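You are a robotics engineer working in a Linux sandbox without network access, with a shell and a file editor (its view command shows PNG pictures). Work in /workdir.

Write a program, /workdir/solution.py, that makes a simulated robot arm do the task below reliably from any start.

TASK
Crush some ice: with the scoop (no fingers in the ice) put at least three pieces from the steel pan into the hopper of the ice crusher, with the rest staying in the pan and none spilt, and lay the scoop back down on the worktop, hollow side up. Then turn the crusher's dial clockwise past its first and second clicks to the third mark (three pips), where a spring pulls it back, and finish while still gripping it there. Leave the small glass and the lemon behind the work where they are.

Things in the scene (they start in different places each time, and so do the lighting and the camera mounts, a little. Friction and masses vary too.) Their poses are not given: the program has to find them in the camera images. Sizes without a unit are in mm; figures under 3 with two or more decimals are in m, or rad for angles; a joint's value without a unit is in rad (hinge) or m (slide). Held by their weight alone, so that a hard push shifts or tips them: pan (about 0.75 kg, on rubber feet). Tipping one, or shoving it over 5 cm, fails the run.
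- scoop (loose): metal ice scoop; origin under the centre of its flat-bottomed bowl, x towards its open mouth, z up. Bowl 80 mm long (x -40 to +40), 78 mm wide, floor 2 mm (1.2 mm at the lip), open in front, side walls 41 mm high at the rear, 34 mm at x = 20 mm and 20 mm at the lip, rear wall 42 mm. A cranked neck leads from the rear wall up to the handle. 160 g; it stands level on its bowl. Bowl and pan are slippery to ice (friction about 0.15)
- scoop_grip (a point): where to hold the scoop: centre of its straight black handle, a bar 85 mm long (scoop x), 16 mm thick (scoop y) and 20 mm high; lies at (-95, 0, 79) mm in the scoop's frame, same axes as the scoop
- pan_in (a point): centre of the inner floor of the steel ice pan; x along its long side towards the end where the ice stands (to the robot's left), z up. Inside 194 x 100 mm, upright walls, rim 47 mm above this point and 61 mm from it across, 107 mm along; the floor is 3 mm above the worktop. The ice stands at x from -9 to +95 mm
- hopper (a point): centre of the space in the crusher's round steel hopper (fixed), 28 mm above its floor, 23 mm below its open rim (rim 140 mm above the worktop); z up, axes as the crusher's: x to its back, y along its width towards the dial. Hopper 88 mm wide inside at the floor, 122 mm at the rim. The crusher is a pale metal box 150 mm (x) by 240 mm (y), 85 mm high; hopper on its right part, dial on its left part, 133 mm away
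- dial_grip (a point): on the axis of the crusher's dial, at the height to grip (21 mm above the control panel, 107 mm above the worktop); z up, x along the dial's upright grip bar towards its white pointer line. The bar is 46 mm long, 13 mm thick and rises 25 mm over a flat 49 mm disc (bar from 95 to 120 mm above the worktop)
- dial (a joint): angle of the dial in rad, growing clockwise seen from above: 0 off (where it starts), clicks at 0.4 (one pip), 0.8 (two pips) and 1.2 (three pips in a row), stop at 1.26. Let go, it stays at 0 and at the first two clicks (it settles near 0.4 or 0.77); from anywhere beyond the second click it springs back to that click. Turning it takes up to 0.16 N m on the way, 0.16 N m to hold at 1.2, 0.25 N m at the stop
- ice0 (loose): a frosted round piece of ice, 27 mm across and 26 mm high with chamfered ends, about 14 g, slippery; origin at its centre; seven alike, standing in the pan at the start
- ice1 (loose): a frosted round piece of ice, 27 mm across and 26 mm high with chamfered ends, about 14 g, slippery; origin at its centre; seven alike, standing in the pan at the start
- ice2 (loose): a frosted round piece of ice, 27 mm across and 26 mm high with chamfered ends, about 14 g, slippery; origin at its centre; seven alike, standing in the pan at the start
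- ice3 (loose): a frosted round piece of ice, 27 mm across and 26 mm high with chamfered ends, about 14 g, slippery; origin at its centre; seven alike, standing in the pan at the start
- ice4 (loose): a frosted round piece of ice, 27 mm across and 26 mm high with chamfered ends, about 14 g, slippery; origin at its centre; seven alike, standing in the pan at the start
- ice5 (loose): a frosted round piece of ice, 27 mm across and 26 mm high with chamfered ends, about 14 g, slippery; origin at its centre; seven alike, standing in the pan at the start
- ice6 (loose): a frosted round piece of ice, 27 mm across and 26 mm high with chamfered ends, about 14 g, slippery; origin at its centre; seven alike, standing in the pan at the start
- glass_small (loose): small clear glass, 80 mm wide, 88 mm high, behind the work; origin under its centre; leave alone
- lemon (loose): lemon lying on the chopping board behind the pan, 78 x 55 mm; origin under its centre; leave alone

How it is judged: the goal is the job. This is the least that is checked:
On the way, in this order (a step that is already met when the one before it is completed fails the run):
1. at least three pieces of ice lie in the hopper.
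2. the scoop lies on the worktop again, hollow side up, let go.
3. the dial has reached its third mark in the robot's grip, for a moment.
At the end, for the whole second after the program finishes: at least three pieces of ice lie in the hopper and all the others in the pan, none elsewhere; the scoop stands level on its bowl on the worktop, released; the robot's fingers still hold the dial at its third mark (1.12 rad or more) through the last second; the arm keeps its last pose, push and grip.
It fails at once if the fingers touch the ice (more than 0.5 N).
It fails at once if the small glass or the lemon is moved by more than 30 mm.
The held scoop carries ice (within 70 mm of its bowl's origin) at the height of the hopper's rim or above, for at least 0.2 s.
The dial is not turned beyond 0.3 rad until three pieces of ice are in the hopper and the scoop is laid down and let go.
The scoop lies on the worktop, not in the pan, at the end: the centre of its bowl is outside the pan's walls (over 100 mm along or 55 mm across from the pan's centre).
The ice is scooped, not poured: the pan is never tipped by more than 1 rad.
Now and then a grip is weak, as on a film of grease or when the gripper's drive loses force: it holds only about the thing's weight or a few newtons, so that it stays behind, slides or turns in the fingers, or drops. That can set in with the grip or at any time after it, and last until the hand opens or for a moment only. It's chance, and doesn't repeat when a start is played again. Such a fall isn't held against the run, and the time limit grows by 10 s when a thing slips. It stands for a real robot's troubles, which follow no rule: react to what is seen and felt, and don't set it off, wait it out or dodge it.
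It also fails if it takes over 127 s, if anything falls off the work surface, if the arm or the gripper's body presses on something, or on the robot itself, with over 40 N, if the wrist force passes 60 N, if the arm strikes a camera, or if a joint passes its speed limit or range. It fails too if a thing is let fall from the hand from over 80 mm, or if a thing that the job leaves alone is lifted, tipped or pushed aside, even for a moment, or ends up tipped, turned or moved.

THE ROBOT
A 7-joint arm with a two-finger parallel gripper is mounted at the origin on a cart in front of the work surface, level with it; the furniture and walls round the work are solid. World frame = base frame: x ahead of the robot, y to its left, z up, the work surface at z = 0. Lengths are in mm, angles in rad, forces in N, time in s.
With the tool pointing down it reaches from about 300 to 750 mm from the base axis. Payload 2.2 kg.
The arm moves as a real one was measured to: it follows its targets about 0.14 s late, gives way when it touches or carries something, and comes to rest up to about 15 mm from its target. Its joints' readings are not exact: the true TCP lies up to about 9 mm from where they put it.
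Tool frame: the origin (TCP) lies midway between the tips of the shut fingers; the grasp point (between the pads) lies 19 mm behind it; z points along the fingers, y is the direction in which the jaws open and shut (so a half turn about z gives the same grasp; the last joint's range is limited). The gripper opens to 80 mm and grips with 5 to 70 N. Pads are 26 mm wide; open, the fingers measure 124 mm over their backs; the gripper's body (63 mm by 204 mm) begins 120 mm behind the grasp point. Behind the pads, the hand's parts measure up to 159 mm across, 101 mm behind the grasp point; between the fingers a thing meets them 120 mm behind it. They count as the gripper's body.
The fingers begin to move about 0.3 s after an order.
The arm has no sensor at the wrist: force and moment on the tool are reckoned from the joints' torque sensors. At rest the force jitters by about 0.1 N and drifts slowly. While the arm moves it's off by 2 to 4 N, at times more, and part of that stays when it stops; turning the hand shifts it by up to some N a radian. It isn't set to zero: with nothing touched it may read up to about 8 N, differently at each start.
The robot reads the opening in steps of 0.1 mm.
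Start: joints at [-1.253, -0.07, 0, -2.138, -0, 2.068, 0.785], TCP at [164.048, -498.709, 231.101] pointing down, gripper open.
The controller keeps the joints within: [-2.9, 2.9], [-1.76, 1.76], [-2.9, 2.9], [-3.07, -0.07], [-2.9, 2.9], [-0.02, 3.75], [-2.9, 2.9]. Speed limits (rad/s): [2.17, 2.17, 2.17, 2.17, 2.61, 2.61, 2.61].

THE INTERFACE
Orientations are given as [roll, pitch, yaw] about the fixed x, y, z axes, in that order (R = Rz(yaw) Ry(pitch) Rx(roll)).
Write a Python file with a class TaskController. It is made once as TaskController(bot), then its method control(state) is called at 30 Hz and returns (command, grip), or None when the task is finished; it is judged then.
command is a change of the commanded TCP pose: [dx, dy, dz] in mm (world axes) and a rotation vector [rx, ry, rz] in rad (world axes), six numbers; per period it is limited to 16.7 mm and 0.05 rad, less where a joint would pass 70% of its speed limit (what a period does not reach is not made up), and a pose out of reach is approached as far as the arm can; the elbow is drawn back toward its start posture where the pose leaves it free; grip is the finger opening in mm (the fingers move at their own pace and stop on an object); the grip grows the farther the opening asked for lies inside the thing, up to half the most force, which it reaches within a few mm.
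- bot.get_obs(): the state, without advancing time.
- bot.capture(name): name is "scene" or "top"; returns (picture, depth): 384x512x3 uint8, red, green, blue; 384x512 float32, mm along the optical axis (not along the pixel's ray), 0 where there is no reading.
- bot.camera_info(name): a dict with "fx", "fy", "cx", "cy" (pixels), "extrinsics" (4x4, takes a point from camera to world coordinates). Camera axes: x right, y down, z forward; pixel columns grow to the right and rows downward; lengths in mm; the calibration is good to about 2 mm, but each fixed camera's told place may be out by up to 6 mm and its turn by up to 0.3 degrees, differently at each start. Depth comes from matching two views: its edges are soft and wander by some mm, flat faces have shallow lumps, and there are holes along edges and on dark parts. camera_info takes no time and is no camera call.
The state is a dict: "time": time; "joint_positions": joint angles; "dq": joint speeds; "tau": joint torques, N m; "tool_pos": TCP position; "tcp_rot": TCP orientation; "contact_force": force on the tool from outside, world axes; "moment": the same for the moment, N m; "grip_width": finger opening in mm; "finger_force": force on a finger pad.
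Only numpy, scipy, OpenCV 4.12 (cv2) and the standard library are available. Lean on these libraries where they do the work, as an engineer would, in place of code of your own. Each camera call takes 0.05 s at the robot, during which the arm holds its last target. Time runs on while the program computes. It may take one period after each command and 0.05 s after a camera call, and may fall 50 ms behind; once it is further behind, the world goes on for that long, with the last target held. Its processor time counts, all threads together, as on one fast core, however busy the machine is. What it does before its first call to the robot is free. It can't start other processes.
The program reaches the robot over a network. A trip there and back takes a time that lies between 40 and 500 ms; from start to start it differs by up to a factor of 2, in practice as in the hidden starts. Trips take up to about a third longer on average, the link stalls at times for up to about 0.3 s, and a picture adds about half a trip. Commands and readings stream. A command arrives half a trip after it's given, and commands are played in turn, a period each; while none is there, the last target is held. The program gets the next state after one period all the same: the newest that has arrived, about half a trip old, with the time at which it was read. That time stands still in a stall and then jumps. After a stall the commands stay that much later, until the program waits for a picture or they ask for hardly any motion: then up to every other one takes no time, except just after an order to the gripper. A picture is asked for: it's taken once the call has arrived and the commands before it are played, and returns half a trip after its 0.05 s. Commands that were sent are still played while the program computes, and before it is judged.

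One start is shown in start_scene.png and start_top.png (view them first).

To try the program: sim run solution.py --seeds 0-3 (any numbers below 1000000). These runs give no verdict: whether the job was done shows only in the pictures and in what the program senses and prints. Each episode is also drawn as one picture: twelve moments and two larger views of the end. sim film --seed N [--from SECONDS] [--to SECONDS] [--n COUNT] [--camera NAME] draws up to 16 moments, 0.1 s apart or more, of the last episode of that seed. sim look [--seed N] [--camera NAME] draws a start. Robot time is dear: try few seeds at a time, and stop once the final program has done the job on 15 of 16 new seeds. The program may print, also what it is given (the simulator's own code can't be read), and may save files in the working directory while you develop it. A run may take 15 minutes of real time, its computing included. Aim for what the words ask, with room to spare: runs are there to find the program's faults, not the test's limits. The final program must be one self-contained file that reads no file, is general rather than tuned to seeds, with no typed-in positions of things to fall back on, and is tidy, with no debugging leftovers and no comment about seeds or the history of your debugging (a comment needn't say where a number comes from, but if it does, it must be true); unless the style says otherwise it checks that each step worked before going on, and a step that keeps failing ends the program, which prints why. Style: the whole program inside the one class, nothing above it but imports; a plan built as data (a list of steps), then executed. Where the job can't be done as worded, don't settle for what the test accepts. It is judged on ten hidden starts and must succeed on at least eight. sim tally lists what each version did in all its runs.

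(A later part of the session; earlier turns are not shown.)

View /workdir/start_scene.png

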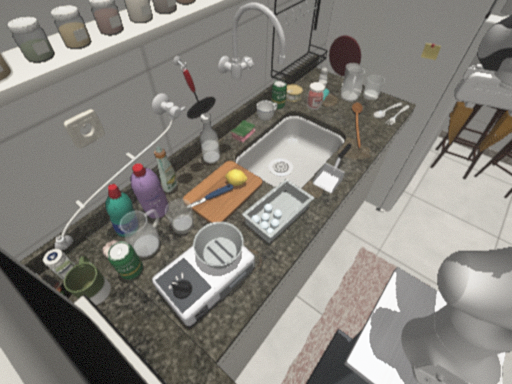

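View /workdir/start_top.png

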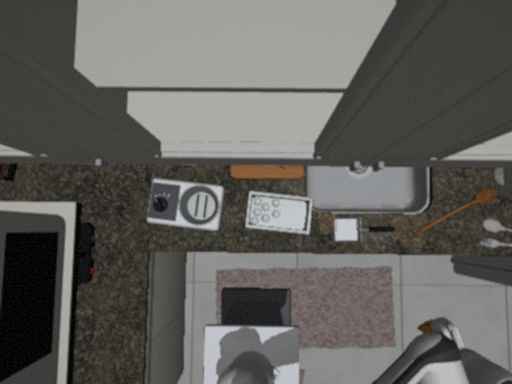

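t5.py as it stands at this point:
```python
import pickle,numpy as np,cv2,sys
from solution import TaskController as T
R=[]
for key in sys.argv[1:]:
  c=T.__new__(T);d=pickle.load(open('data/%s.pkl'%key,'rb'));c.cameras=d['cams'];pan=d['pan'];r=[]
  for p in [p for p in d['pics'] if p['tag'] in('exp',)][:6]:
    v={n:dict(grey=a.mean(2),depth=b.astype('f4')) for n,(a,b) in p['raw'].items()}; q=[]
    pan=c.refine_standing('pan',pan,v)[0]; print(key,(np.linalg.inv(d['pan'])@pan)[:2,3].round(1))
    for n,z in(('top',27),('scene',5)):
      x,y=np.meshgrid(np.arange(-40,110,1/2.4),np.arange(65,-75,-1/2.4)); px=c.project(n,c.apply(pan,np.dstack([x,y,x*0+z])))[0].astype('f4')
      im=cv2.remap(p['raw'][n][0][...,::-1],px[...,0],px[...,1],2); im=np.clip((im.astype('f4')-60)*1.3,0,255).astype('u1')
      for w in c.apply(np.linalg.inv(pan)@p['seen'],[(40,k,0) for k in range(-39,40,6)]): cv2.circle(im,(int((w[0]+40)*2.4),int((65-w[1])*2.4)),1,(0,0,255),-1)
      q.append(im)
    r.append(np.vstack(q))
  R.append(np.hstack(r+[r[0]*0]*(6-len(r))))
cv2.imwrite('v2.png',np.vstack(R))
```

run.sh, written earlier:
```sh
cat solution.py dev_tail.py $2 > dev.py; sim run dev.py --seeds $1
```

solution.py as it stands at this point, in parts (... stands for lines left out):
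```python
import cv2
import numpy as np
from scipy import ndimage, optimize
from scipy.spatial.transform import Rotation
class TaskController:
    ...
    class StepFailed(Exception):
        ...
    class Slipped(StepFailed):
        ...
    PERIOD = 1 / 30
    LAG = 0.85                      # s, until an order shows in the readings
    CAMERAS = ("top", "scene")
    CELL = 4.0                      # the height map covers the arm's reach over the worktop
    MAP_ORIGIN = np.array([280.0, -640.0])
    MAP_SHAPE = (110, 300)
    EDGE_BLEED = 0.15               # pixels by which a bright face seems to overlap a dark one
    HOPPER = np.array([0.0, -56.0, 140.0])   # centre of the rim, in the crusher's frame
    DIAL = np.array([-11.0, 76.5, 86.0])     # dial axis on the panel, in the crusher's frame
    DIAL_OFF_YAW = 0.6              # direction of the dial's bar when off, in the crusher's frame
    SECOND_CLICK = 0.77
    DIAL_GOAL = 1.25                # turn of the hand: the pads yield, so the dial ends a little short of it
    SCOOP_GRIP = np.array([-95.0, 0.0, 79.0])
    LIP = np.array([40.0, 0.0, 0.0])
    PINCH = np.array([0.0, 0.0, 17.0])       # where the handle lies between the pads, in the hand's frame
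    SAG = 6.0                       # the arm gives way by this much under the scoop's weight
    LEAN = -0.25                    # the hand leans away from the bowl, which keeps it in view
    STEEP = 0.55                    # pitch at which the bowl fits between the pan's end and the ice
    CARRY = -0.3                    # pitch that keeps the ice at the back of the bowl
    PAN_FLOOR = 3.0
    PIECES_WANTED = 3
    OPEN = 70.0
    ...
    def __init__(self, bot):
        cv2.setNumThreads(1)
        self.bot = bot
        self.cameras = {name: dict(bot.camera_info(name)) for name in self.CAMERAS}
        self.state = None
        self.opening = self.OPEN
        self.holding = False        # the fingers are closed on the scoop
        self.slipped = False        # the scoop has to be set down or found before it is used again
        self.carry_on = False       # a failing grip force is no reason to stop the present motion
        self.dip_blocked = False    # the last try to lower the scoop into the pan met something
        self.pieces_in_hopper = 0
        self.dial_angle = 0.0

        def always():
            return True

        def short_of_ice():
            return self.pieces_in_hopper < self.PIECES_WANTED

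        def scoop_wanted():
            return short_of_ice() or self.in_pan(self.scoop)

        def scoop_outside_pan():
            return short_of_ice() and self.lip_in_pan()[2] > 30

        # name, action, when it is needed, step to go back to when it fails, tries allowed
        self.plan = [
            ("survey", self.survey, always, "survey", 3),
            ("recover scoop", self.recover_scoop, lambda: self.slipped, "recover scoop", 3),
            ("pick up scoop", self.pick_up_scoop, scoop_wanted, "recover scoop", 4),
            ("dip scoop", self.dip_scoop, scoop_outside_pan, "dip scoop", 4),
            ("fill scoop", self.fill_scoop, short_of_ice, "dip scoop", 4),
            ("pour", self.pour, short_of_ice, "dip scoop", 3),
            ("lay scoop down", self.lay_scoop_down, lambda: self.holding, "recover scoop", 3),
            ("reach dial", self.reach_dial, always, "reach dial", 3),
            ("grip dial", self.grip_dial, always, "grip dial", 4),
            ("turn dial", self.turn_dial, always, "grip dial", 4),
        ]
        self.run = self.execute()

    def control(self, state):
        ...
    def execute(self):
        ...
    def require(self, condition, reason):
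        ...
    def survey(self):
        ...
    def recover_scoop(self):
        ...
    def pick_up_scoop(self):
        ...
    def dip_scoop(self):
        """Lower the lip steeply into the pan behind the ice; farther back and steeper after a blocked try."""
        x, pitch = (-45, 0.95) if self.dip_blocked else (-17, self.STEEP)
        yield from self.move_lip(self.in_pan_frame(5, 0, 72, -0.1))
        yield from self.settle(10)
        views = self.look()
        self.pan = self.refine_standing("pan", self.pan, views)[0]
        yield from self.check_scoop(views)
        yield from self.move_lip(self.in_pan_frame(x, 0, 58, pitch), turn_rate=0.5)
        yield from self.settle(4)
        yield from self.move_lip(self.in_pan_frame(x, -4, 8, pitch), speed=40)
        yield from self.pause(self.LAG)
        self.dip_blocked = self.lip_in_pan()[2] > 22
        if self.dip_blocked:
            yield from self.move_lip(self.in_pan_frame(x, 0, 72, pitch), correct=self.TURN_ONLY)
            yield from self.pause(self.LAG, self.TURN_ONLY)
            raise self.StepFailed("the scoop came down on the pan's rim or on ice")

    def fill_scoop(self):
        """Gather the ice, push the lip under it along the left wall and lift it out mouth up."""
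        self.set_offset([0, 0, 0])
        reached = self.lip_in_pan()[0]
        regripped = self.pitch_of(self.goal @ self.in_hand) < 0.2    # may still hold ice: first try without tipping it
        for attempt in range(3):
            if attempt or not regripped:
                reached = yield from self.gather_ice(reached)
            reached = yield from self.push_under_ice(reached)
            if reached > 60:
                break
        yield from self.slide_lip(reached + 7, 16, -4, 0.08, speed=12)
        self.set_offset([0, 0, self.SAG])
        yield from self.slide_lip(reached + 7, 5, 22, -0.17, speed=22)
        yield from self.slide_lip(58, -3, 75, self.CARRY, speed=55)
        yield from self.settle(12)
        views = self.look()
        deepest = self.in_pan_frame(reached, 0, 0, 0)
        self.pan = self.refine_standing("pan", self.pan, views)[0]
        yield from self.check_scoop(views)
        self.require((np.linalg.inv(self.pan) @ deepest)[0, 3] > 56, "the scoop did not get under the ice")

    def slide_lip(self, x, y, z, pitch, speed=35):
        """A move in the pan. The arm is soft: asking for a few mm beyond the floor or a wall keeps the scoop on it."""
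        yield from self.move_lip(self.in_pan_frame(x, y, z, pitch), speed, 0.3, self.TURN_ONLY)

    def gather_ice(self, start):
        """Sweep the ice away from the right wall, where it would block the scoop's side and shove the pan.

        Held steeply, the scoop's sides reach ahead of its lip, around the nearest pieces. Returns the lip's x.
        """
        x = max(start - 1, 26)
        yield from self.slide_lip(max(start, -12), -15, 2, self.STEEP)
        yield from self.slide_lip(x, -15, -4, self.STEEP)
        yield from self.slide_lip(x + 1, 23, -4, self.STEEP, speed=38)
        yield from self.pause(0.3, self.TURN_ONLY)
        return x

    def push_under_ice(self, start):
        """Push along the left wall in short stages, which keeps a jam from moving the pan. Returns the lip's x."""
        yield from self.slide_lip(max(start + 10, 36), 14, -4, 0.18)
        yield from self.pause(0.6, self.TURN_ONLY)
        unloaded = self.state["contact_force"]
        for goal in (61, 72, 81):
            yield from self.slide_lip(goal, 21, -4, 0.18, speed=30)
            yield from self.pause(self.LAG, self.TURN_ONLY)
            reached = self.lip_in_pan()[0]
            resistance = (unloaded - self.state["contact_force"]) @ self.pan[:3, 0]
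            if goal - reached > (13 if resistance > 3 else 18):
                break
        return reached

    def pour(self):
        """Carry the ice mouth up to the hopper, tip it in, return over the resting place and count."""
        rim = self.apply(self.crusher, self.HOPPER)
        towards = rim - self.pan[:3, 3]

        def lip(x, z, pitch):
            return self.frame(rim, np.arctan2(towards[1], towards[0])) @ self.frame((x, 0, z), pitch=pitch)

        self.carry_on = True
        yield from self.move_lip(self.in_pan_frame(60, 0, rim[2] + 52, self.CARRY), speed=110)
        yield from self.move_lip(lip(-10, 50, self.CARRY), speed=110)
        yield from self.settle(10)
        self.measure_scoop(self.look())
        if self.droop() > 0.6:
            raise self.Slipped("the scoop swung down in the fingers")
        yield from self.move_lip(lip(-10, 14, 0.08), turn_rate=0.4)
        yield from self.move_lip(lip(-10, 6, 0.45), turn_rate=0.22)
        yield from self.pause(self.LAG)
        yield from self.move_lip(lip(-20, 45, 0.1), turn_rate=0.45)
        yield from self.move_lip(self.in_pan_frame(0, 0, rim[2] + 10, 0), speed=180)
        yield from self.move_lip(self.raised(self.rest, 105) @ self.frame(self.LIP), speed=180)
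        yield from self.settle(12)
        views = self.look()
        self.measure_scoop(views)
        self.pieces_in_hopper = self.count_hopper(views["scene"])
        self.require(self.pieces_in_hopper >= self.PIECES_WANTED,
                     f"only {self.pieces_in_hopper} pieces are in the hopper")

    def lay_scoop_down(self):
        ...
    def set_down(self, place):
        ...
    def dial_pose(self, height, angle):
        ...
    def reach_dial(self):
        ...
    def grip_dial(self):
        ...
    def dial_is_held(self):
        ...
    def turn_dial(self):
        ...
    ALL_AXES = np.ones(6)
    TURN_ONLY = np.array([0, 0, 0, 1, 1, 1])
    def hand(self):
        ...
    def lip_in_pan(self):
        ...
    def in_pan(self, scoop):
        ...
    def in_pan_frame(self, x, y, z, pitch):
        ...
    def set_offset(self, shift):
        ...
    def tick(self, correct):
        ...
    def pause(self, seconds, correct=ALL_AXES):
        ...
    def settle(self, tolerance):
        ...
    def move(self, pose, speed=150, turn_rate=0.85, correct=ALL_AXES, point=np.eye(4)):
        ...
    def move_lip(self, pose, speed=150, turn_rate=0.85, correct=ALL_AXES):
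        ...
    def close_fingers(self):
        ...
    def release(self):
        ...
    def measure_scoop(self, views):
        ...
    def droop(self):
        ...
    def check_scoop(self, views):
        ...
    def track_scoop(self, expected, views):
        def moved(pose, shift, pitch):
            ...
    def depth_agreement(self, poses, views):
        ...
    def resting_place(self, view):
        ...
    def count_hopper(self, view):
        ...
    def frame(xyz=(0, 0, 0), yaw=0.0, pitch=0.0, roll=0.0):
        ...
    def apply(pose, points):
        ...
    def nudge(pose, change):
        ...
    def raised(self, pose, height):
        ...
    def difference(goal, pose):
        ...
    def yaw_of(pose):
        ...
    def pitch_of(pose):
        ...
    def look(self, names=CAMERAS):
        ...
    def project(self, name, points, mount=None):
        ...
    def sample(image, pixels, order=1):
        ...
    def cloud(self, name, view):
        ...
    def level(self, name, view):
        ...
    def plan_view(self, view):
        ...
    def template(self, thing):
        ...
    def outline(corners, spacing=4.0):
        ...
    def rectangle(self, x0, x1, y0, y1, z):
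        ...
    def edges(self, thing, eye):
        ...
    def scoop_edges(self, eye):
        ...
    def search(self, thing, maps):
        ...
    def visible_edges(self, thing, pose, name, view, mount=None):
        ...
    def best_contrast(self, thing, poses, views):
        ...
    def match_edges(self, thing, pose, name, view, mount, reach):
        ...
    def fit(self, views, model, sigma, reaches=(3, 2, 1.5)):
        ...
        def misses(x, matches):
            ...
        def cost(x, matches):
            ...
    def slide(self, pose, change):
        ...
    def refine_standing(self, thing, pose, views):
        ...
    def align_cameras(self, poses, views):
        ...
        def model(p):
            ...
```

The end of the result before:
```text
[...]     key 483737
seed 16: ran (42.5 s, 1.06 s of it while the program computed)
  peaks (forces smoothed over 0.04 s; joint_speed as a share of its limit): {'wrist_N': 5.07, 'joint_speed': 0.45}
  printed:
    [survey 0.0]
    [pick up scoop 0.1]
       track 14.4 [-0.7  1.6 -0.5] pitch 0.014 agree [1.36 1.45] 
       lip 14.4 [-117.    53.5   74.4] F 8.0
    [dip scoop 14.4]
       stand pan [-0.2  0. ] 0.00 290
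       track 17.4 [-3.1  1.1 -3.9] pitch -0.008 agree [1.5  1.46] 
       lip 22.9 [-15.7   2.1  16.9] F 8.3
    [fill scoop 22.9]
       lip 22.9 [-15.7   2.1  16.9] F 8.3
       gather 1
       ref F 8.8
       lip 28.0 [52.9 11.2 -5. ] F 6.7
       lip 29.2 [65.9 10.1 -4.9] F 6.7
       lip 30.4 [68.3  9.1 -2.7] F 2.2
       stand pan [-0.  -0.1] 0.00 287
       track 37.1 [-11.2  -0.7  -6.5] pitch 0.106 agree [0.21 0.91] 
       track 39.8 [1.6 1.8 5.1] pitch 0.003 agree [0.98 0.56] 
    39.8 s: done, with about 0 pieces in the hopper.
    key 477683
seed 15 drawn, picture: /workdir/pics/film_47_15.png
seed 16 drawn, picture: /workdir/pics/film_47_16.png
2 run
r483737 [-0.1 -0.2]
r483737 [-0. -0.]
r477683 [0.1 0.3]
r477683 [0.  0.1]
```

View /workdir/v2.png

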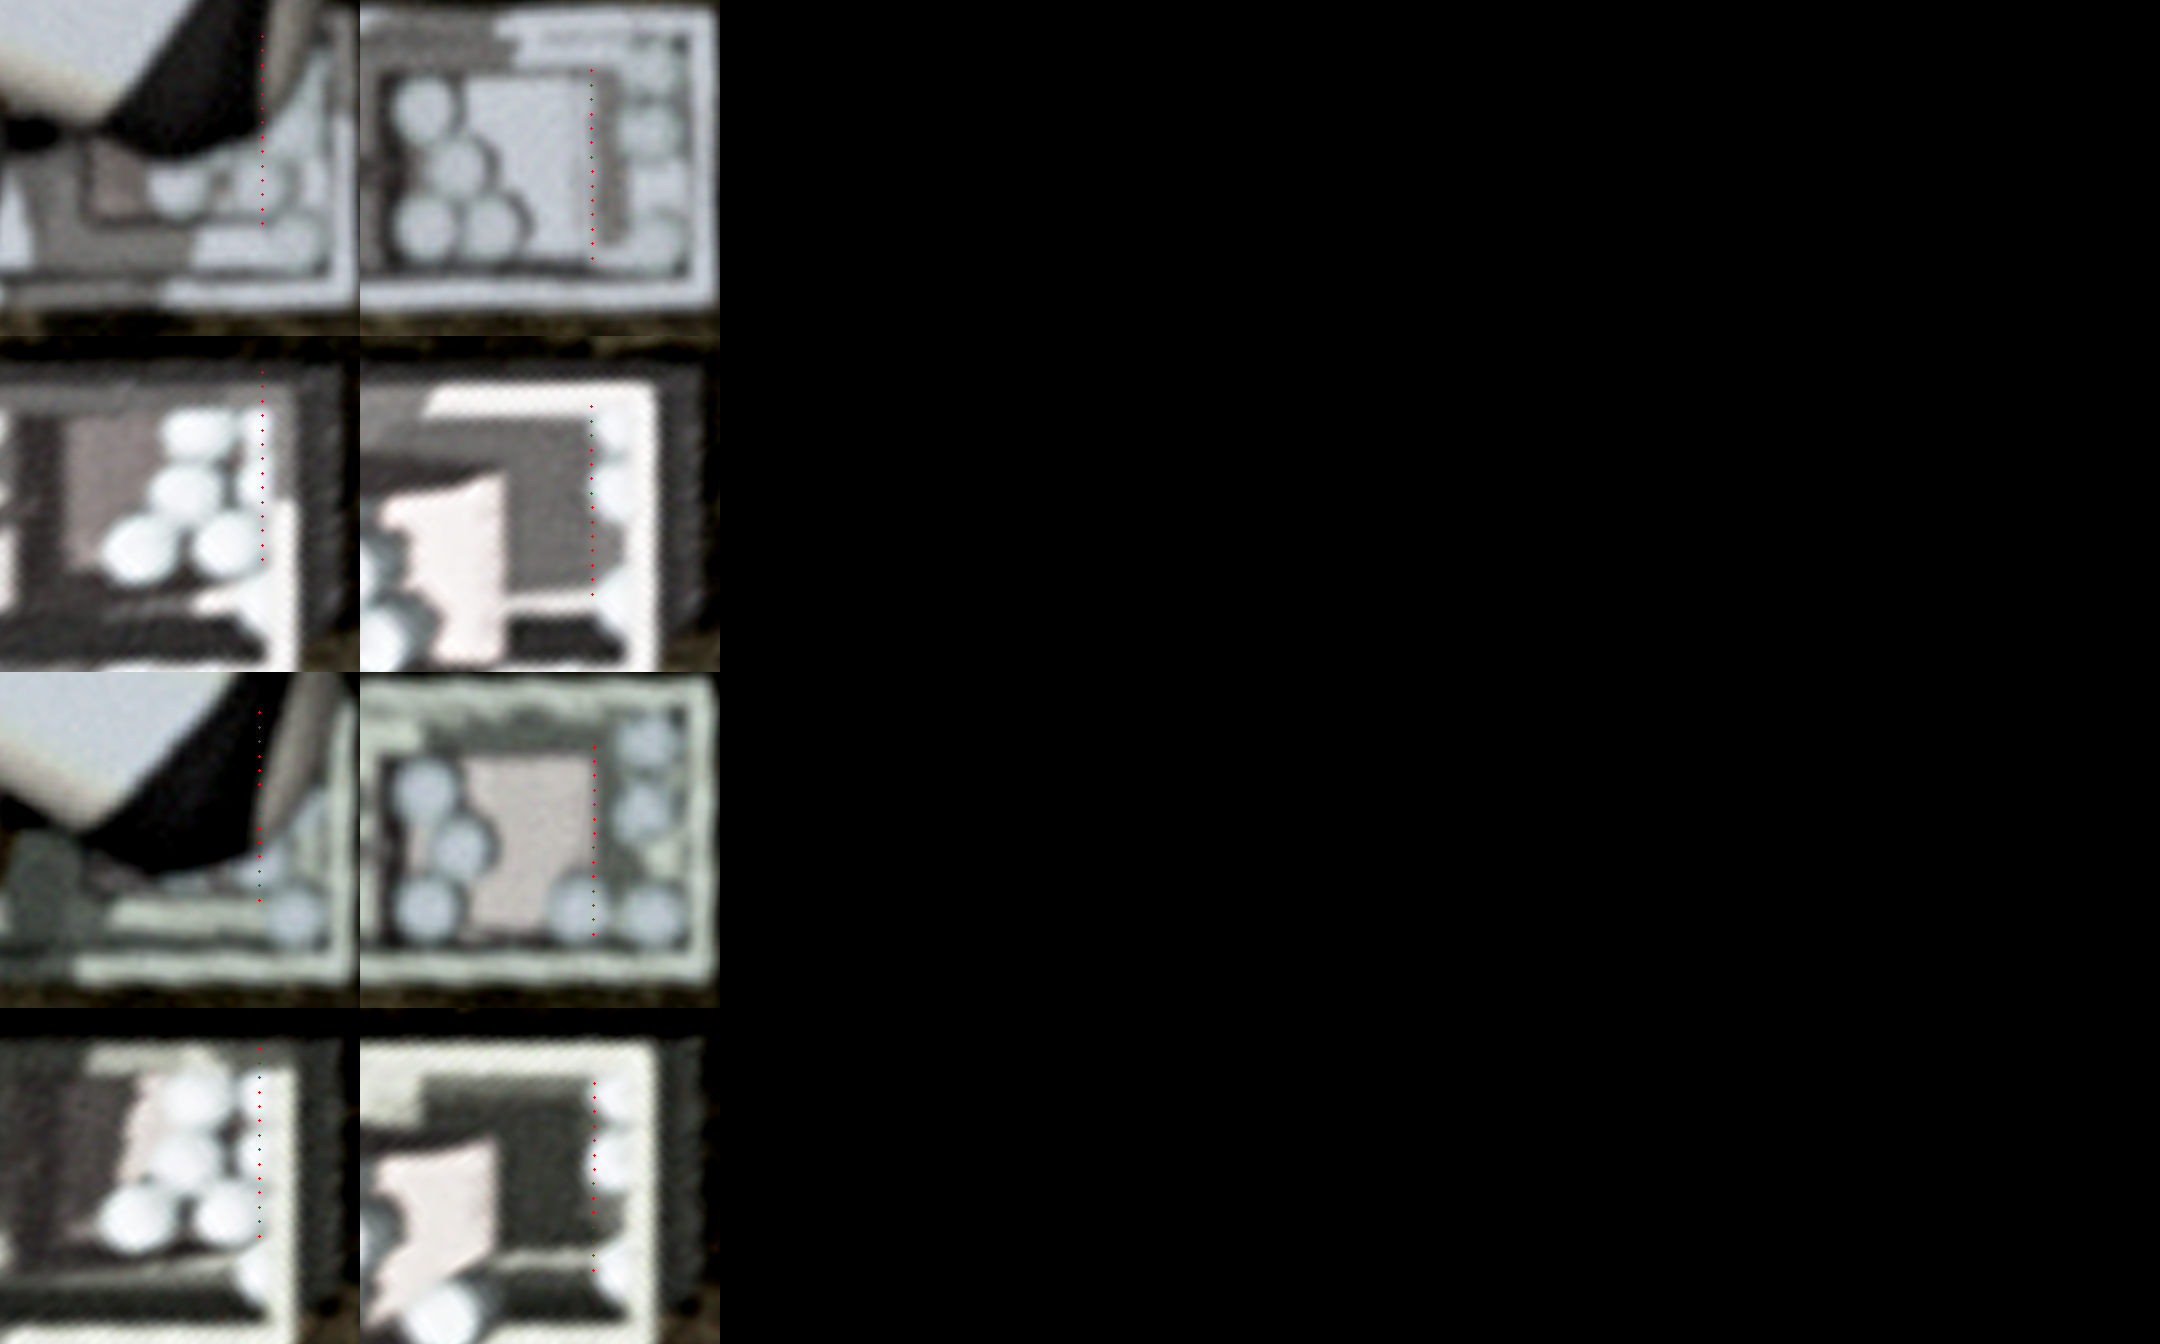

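```bash
cd /workdir && sh run.sh 12-13 x2.py | grep -v track; python3 t5.py r484818 r503987
```

View /workdir/v2.png

```text
seed 12: ran (68.5 s, 1.18 s of it while the program computed)
  peaks (forces smoothed over 0.04 s; joint_speed as a share of its limit): {'wrist_N': 10.68, 'joint_speed': 0.45}
  printed:
    [survey 0.0]
    [pick up scoop 0.1]
    10.9 s: 'pick up scoop' failed: the fingers lost their force
    [recover scoop 10.9]
       lip 12.5 [-142.4   25.3   47. ] F 4.1
       stand scoop [ 3.6 -0.7] 0.02 234
       count 0
    [pick up scoop 16.8]
       lip 24.4 [-148.6   30.    71.9] F 3.1
    [dip scoop 24.4]
       stand pan [-0.1 -0. ] 0.00 290
       lip 32.5 [-17.8   0.5  15.9] F 1.7
    [fill scoop 32.5]
       lip 32.5 [-17.8   0.5  15.9] F 1.7
       gather 1
       ref F 2.7
       lip 37.4 [42.9 10.9 -1.1] F -2.8
       gather 2
       lip 41.5 [37.4  7.5 -0.3] F 0.2
       ref F -1.8
       lip 45.6 [44.4 10.1  0.8] F -2.6
       lip 47.0 [46.1 10.1  1.9] F -6.4
       gather 3
       lip 50.9 [42.   8.2  0.6] F -1.3
       ref F -0.3
       lip 55.1 [47.5 10.1  1. ] F -1.6
       lip 56.4 [49.3 10.2  2.2] F -5.4
       stand pan [6.2 1.5] -0.00 289
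    FAIL the scoop did not get under the ice
    65.9 s: done, with about 0 pieces in the hopper.
    key 484818
seed 13: ran (57.41 s, 1.13 s of it while the program computed)
  peaks (forces smoothed over 0.04 s; joint_speed as a share of its limit): {'wrist_N': 7.82, 'joint_speed': 0.44}
  printed:
    [survey 0.0]
    [pick up scoop 0.1]
       lip 13.3 [-198.4  -19.8   73.8] F 1.0
    [dip scoop 13.3]
       stand pan [ 0.1 -0. ] 0.00 287
       lip 21.1 [-18.    3.1  16.5] F 2.4
    [fill scoop 21.1]
       lip 21.1 [-18.    3.1  16.5] F 2.4
       gather 1
       ref F -0.2
       lip 26.1 [42.3  9.7 -1.7] F -3.8
       gather 2
       lip 30.1 [42.9  7.7 -0.9] F 1.6
       ref F 1.0
       lip 34.3 [51.8  9.5 -0.2] F 0.7
       lip 35.5 [57.6 12.9  1.2] F -3.8
       gather 3
       lip 39.5 [54.9 -2.7  3. ] F 0.0
       ref F -3.0
       lip 43.8 [58.3 12.6  1.4] F 1.4
       lip 45.0 [62.  14.5  1.9] F -4.0
       lip 46.1 [66.1 16.4  2.3] F -5.0
       stand pan [11.7  5.8] 0.01 276
    FAIL the scoop did not get under the ice
    54.8 s: done, with about 0 pieces in the hopper.
    key 503987
seed 12 drawn, picture: /workdir/pics/film_49_12.png
seed 13 drawn, picture: /workdir/pics/film_49_13.png
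2 run
r484818 [-6.2 -1.8]
r484818 [-6.  -1.5]
r484818 [-6.1 -1.9]
r484818 [-3.1 -1.7]
r484818 [-1.5 -0.9]
r484818 [-0.1  0.1]
r503987 [-11.8  -5.8]
r503987 [-11.8  -5.6]
r503987 [-7.7 -3.1]
r503987 [-5.9 -2.1]
r503987 [-0.6 -0.5]
r503987 [0.1 0.1]
```

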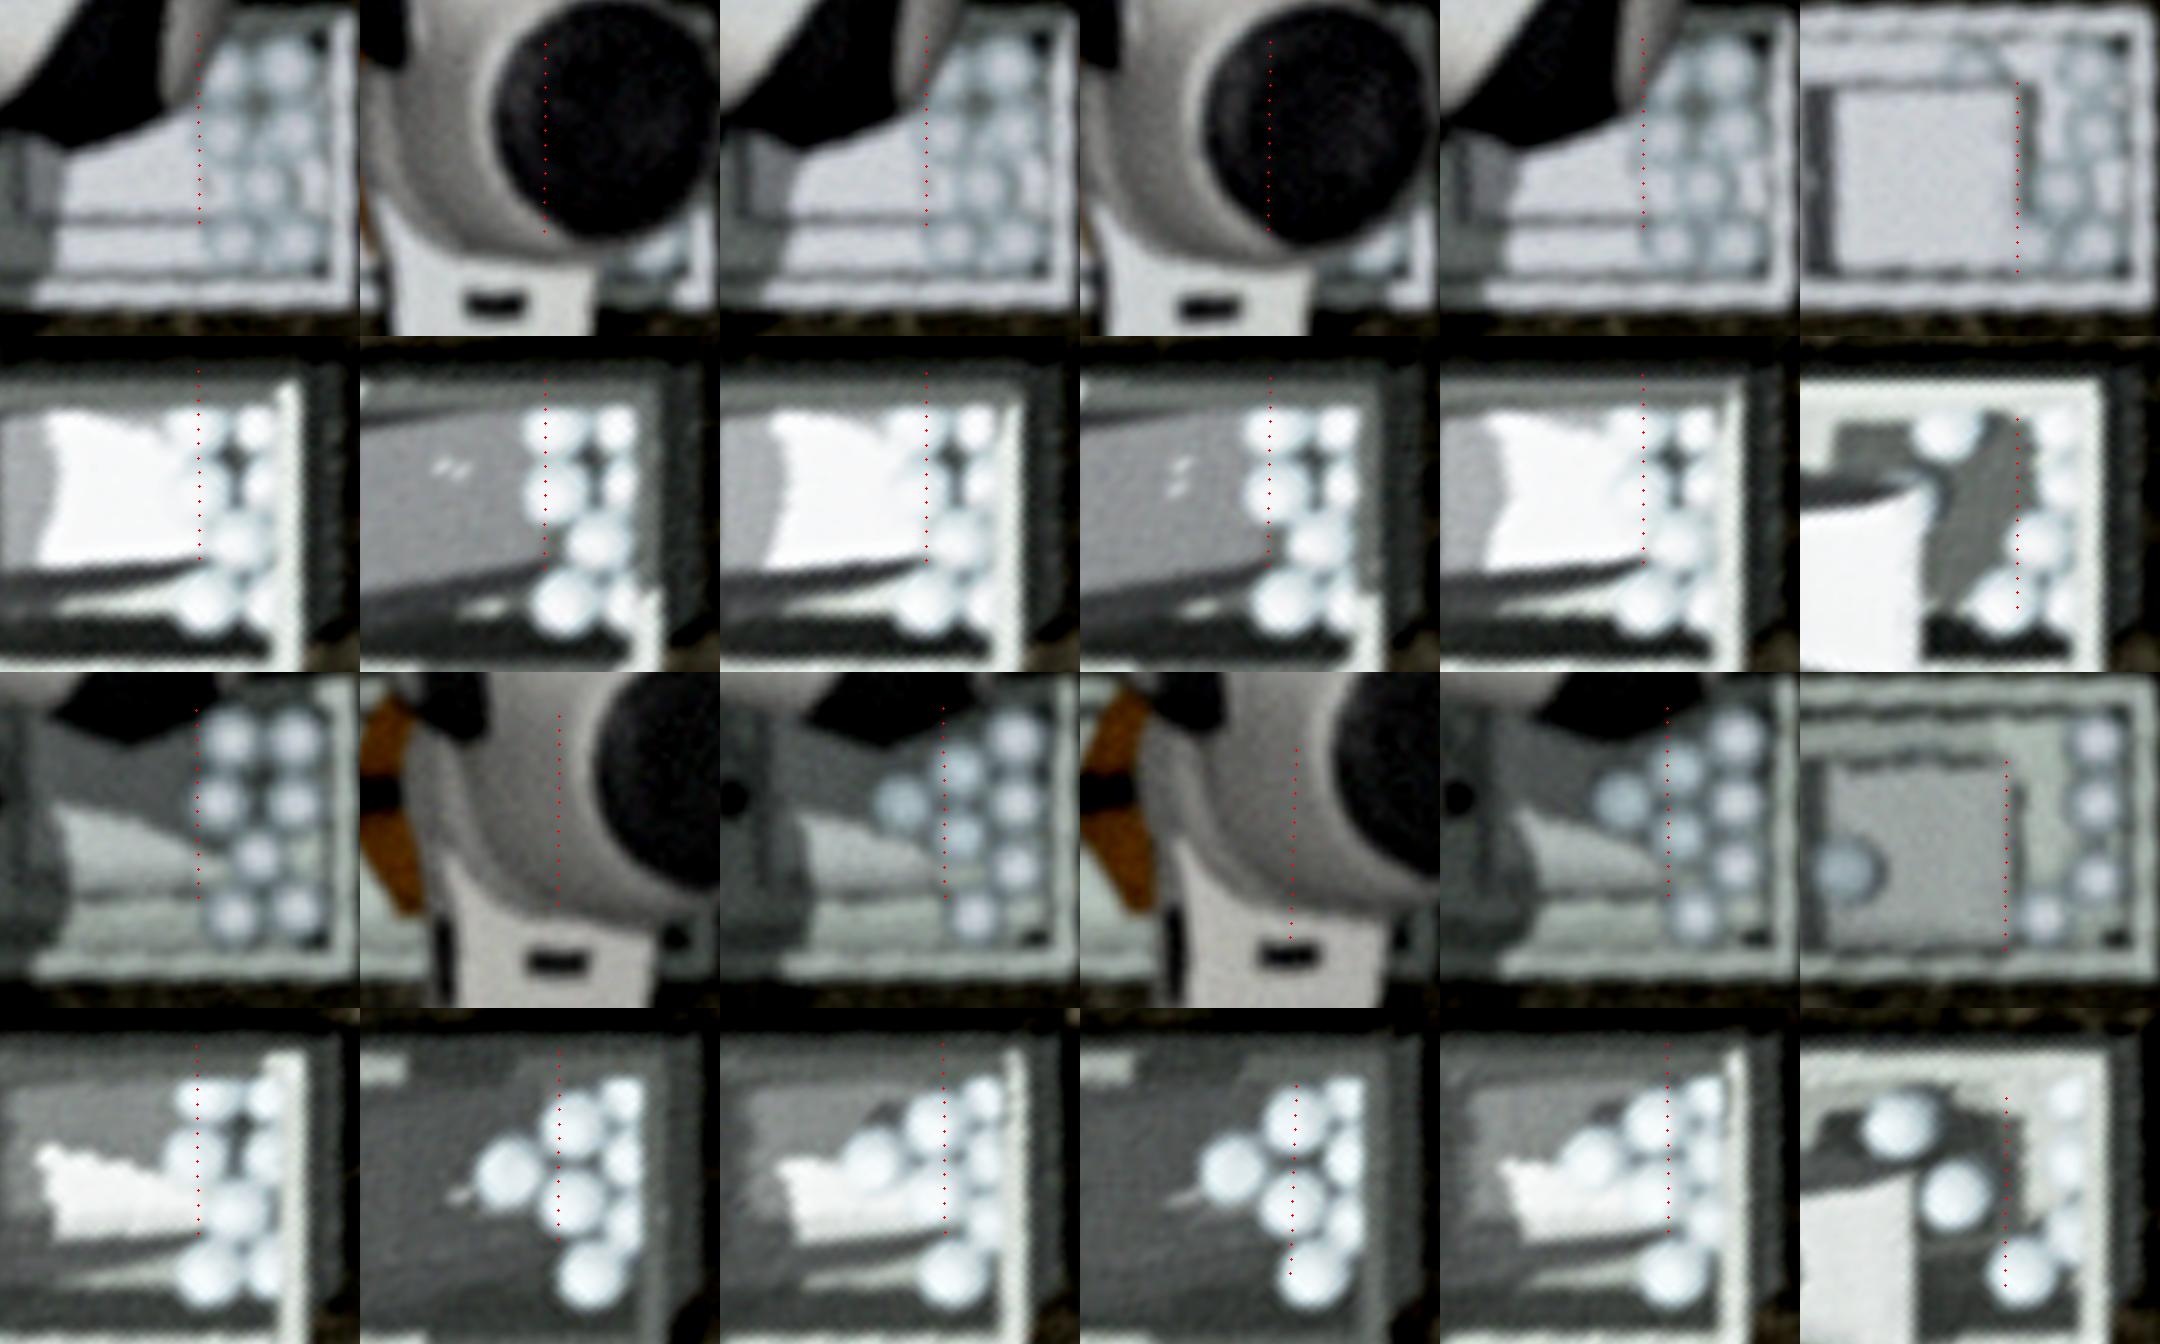

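```bash
cd /workdir && cp solution.py sol_before_mirror.py && python3 - <<'E'
s=open('solution.py').read()
a=s.index("    def fill_scoop(self):"); b=s.index("    def pour(self):")
s=s[:a]+'''    def fill_scoop(self):
        """Gather the ice, push the lip under it along one wall and lift it out mouth up.

        Lifting out loosens a jam, and the next try follows the other wall.
        """
        self.set_offset([0, 0, 0])
        if not self.gathered:
            yield from self.gather_ice()
            self.gathered = True
        reached = yield from self.push_under_ice()
        yield from self.slide_lip(reached + 7, 16, -4, 0.08, speed=12)
        self.set_offset([0, 0, self.SAG])
        yield from self.slide_lip(reached + 7, 5, 22, -0.17, speed=22)
        yield from self.slide_lip(58, -3, 75, self.CARRY, speed=55)
        yield from self.settle(12)
        views = self.look()
        deepest = self.in_pan_frame(reached, 0, 0, 0)
        self.pan = self.refine_standing("pan", self.pan, views)[0]
        jammed = (np.linalg.inv(self.pan) @ deepest)[0, 3] < 59
        if jammed:
            self.side, self.gathered = -self.side, False
        yield from self.check_scoop(views)
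        self.require(not jammed, "the ice jammed in front of the scoop")

    def slide_lip(self, x, y, z, pitch, speed=35):
        """A move in the pan, with y towards the wall that the scoop follows.

        The arm is soft: asking for a few mm beyond the floor or a wall keeps the scoop on it.
        """
        yield from self.move_lip(self.in_pan_frame(x, y * self.side, z, pitch), speed, 0.3, self.TURN_ONLY)

    def gather_ice(self):
        """Sweep the ice away from the other wall, where it would block the scoop's side and shove the pan.

        Held steeply, the scoop's sides reach ahead of its lip, around the nearest pieces.
        """
        yield from self.slide_lip(-12, -15, 2, self.STEEP)
        yield from self.slide_lip(26, -15, -4, self.STEEP)
        yield from self.slide_lip(27, 23, -4, self.STEEP, speed=38)
        yield from self.pause(0.3, self.TURN_ONLY)

    def push_under_ice(self):
        """Push along the wall in short stages, which keeps a jam from moving the pan. Returns the lip's x."""
        yield from self.slide_lip(36, 14, -4, 0.18)
        yield from self.pause(0.6, self.TURN_ONLY)
        unloaded = self.state["contact_force"]
        for goal in (61, 72, 81):
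            yield from self.slide_lip(goal, 21, -4, 0.18, speed=30)
            yield from self.pause(self.LAG, self.TURN_ONLY)
            reached = self.lip_in_pan()[0]
            resistance = (unloaded - self.state["contact_force"]) @ self.pan[:3, 0]
            if goal - reached > (13 if resistance > 3 else 18):
                break
        return reached

'''+s[b:]
s=s.replace("        self.pieces_in_hopper = 0\n","        self.side = 1               # the scoop follows the pan's left wall (1) or its right wall (-1)\n        self.gathered = False       # the ice has been swept to that wall since the scoop was dipped\n        self.pieces_in_hopper = 0\n",1)
s=s.replace("        x, pitch = (-45, 0.95) if self.dip_blocked else (-17, self.STEEP)\n","        x, pitch = (-45, 0.95) if self.dip_blocked else (-17, self.STEEP)\n        self.gathered = False\n")
s=s.replace("self.in_pan_frame(x, -4, 8, pitch)","self.in_pan_frame(x, -4 * self.side, 8, pitch)")
open('solution.py','w').write(s)
E
cat > x2.py <<'E'

Dev=TaskController
class TaskController(Dev):
    n=0; m=0
    def snap(s): s.look(); s.pics[-1].update(seen=s.hand()@s.in_hand,tag='exp')
    def gather_ice(s):
        s.n+=1; print('   gather',s.n)
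        if s.n>1:
            yield from super().gather_ice(); return
        yield from s.slide_lip(-10,0,-3,.5); yield from s.slide_lip(36,-8,-4,.18)
    def push_under_ice(s):
        r=yield from super().push_under_ice()
        s.snap(); return r
    def fill_scoop(s):
        s.m+=1
        try: yield from super().fill_scoop()
        except s.StepFailed as e:
            s.snap()
            if s.m<3: raise
            print('FAIL',e)
        else: s.snap()
        s.plan[5:]=[]
E
sh run.sh 12-14 x2.py | grep -v track; python3 t5.py r484818 r503987 r479974
```

View /workdir/v2.png

```text
seed 12: ran (96.33 s, 1.59 s of it while the program computed)
  peaks (forces smoothed over 0.04 s; joint_speed as a share of its limit): {'wrist_N': 9.8, 'joint_speed': 0.53}
  printed:
    [survey 0.0]
    [pick up scoop 0.1]
       lip 13.1 [-131.9   25.2   76.5] F 2.9
    [dip scoop 13.1]
       stand pan [-0.3 -0.1] 0.00 290
       lip 20.4 [-17.1   1.7  16. ] F 3.2
    [fill scoop 20.4]
       gather 1
       ref F 2.2
       lip 25.3 [42.3 10.7 -2.1] F -2.6
       stand pan [0.2 0.1] -0.00 295
    32.3 s: 'fill scoop' failed: the ice jammed in front of the scoop
       lip 32.3 [56.3  0.3 72.4] F 1.9
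    [dip scoop 32.3]
       stand pan [-0.   0.1] -0.00 289
       lip 41.3 [-17.    6.6  16.7] F 2.5
    [fill scoop 41.3]
       gather 2
       ref F 0.8
       lip 48.0 [ 45.8 -13.   -1.5] F -2.9
       stand pan [ 0.  -0.1] 0.00 302
    57.0 s: 'fill scoop' failed: the ice jammed in front of the scoop
       lip 57.0 [58.1  1.7 78.8] F 4.0
    [dip scoop 57.0]
       stand pan [-0.1  0. ] 0.00 297
       lip 65.5 [-18.1  -1.1  22.3] F 1.6
    66.8 s: 'dip scoop' failed: the scoop came down on the pan's rim or on ice
       lip 66.8 [-25.3  -5.3  74. ] F 2.9
    [dip scoop 66.8]
       stand pan [ 0. -0.] 0.00 285
       lip 75.9 [-46.5   1.4  18.8] F 2.8
    [fill scoop 75.9]
       gather 3
       ref F 2.6
       lip 83.2 [48.2 10.3 -0.7] F -3.7
       lip 84.5 [52.4  9.2  0.3] F -5.5
       stand pan [ 3.  -0.1] 0.00 292
    FAIL the ice jammed in front of the scoop
    93.7 s: done, with about 0 pieces in the hopper.
    key 484818
seed 13: ran (61.38 s, 1.24 s of it while the program computed)
  peaks (forces smoothed over 0.04 s; joint_speed as a share of its limit): {'wrist_N': 6.66, 'joint_speed': 0.44}
  printed:
    [survey 0.0]
    [pick up scoop 0.1]
       lip 13.2 [-199.1  -20.    72.5] F 1.4
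    [dip scoop 13.2]
       stand pan [ 0.1 -0.1] 0.00 286
       lip 21.0 [-18.1   3.   16.5] F 1.3
    [fill scoop 21.0]
       gather 1
       ref F 1.0
       lip 26.0 [42.5  9.  -1.6] F -3.7
       stand pan [0.7 1.1] -0.01 290
    35.1 s: 'fill scoop' failed: the ice jammed in front of the scoop
       lip 35.1 [56.7 -6.5 75.8] F -0.0
    [dip scoop 35.1]
       stand pan [0.1 0. ] 0.00 284
       lip 43.7 [-17.3   6.1  16.7] F 2.7
    [fill scoop 43.7]
       gather 2
       ref F -0.8
       lip 50.1 [ 57.2 -14.6  -2.7] F -1.1
       lip 51.4 [ 67.1 -14.3  -2.4] F 1.4
       lip 52.5 [ 69.4 -15.9  -2.6] F -3.7
       stand pan [ 1.8 -1.4] 0.00 297
    58.6 s: done, with about 0 pieces in the hopper.
    key 503987
seed 14: ran (61.2 s, 2.32 s of it while the program computed)
  peaks (forces smoothed over 0.04 s; joint_speed as a share of its limit): {'wrist_N': 7.62, 'joint_speed': 0.45}
  printed:
    [survey 0.0]
    [pick up scoop 0.1]
       lip 14.3 [-182.5   57.    73. ] F 2.7
    [dip scoop 14.3]
       stand pan [-0.1  0.1] 0.00 257
       lip 23.0 [-16.2   0.9  16.2] F 2.3
    [fill scoop 23.0]
       gather 1
       ref F 2.8
       lip 28.0 [43.6 10.3 -1.9] F -3.0
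       stand pan [1.2 1.7] -0.01 253
    35.0 s: 'fill scoop' failed: the ice jammed in front of the scoop
       lip 35.0 [54.7 -0.6 71.4] F 1.3
    [dip scoop 35.0]
       stand pan [ 0.  -0.1] 0.00 249
       lip 43.2 [-16.3   6.9  16.2] F 0.4
    [fill scoop 43.2]
       gather 2
       ref F 1.4
       lip 49.9 [ 59.2 -12.8  -1.7] F 0.0
       lip 51.2 [ 66.  -13.3  -1.6] F -0.0
       lip 52.4 [ 69.8 -17.2  -1.8] F -2.9
       stand pan [ 3.4 -3.1] -0.00 249
    58.6 s: done, with about 0 pieces in the hopper.
    key 479974
seed 12 drawn, picture: /workdir/pics/film_52_12.png
seed 13 drawn, picture: /workdir/pics/film_52_13.png
seed 14 drawn, picture: /workdir/pics/film_52_14.png
3 run
r484818 [-2.9 -0.3]
r484818 [-3.   0.1]
r484818 [-3.1 -0.2]
r484818 [-2.9  0.1]
r484818 [-0.1 -0.3]
r484818 [0. 0.]
r503987 [-2.7  0.3]
r503987 [-1.9  1.5]
r503987 [-0.3 -0. ]
r503987 [-0.1  0. ]
r479974 [-4.2  1.4]
r479974 [-3.4  3.2]
r479974 [0.3 0.1]
r479974 [0.1 0.1]
```

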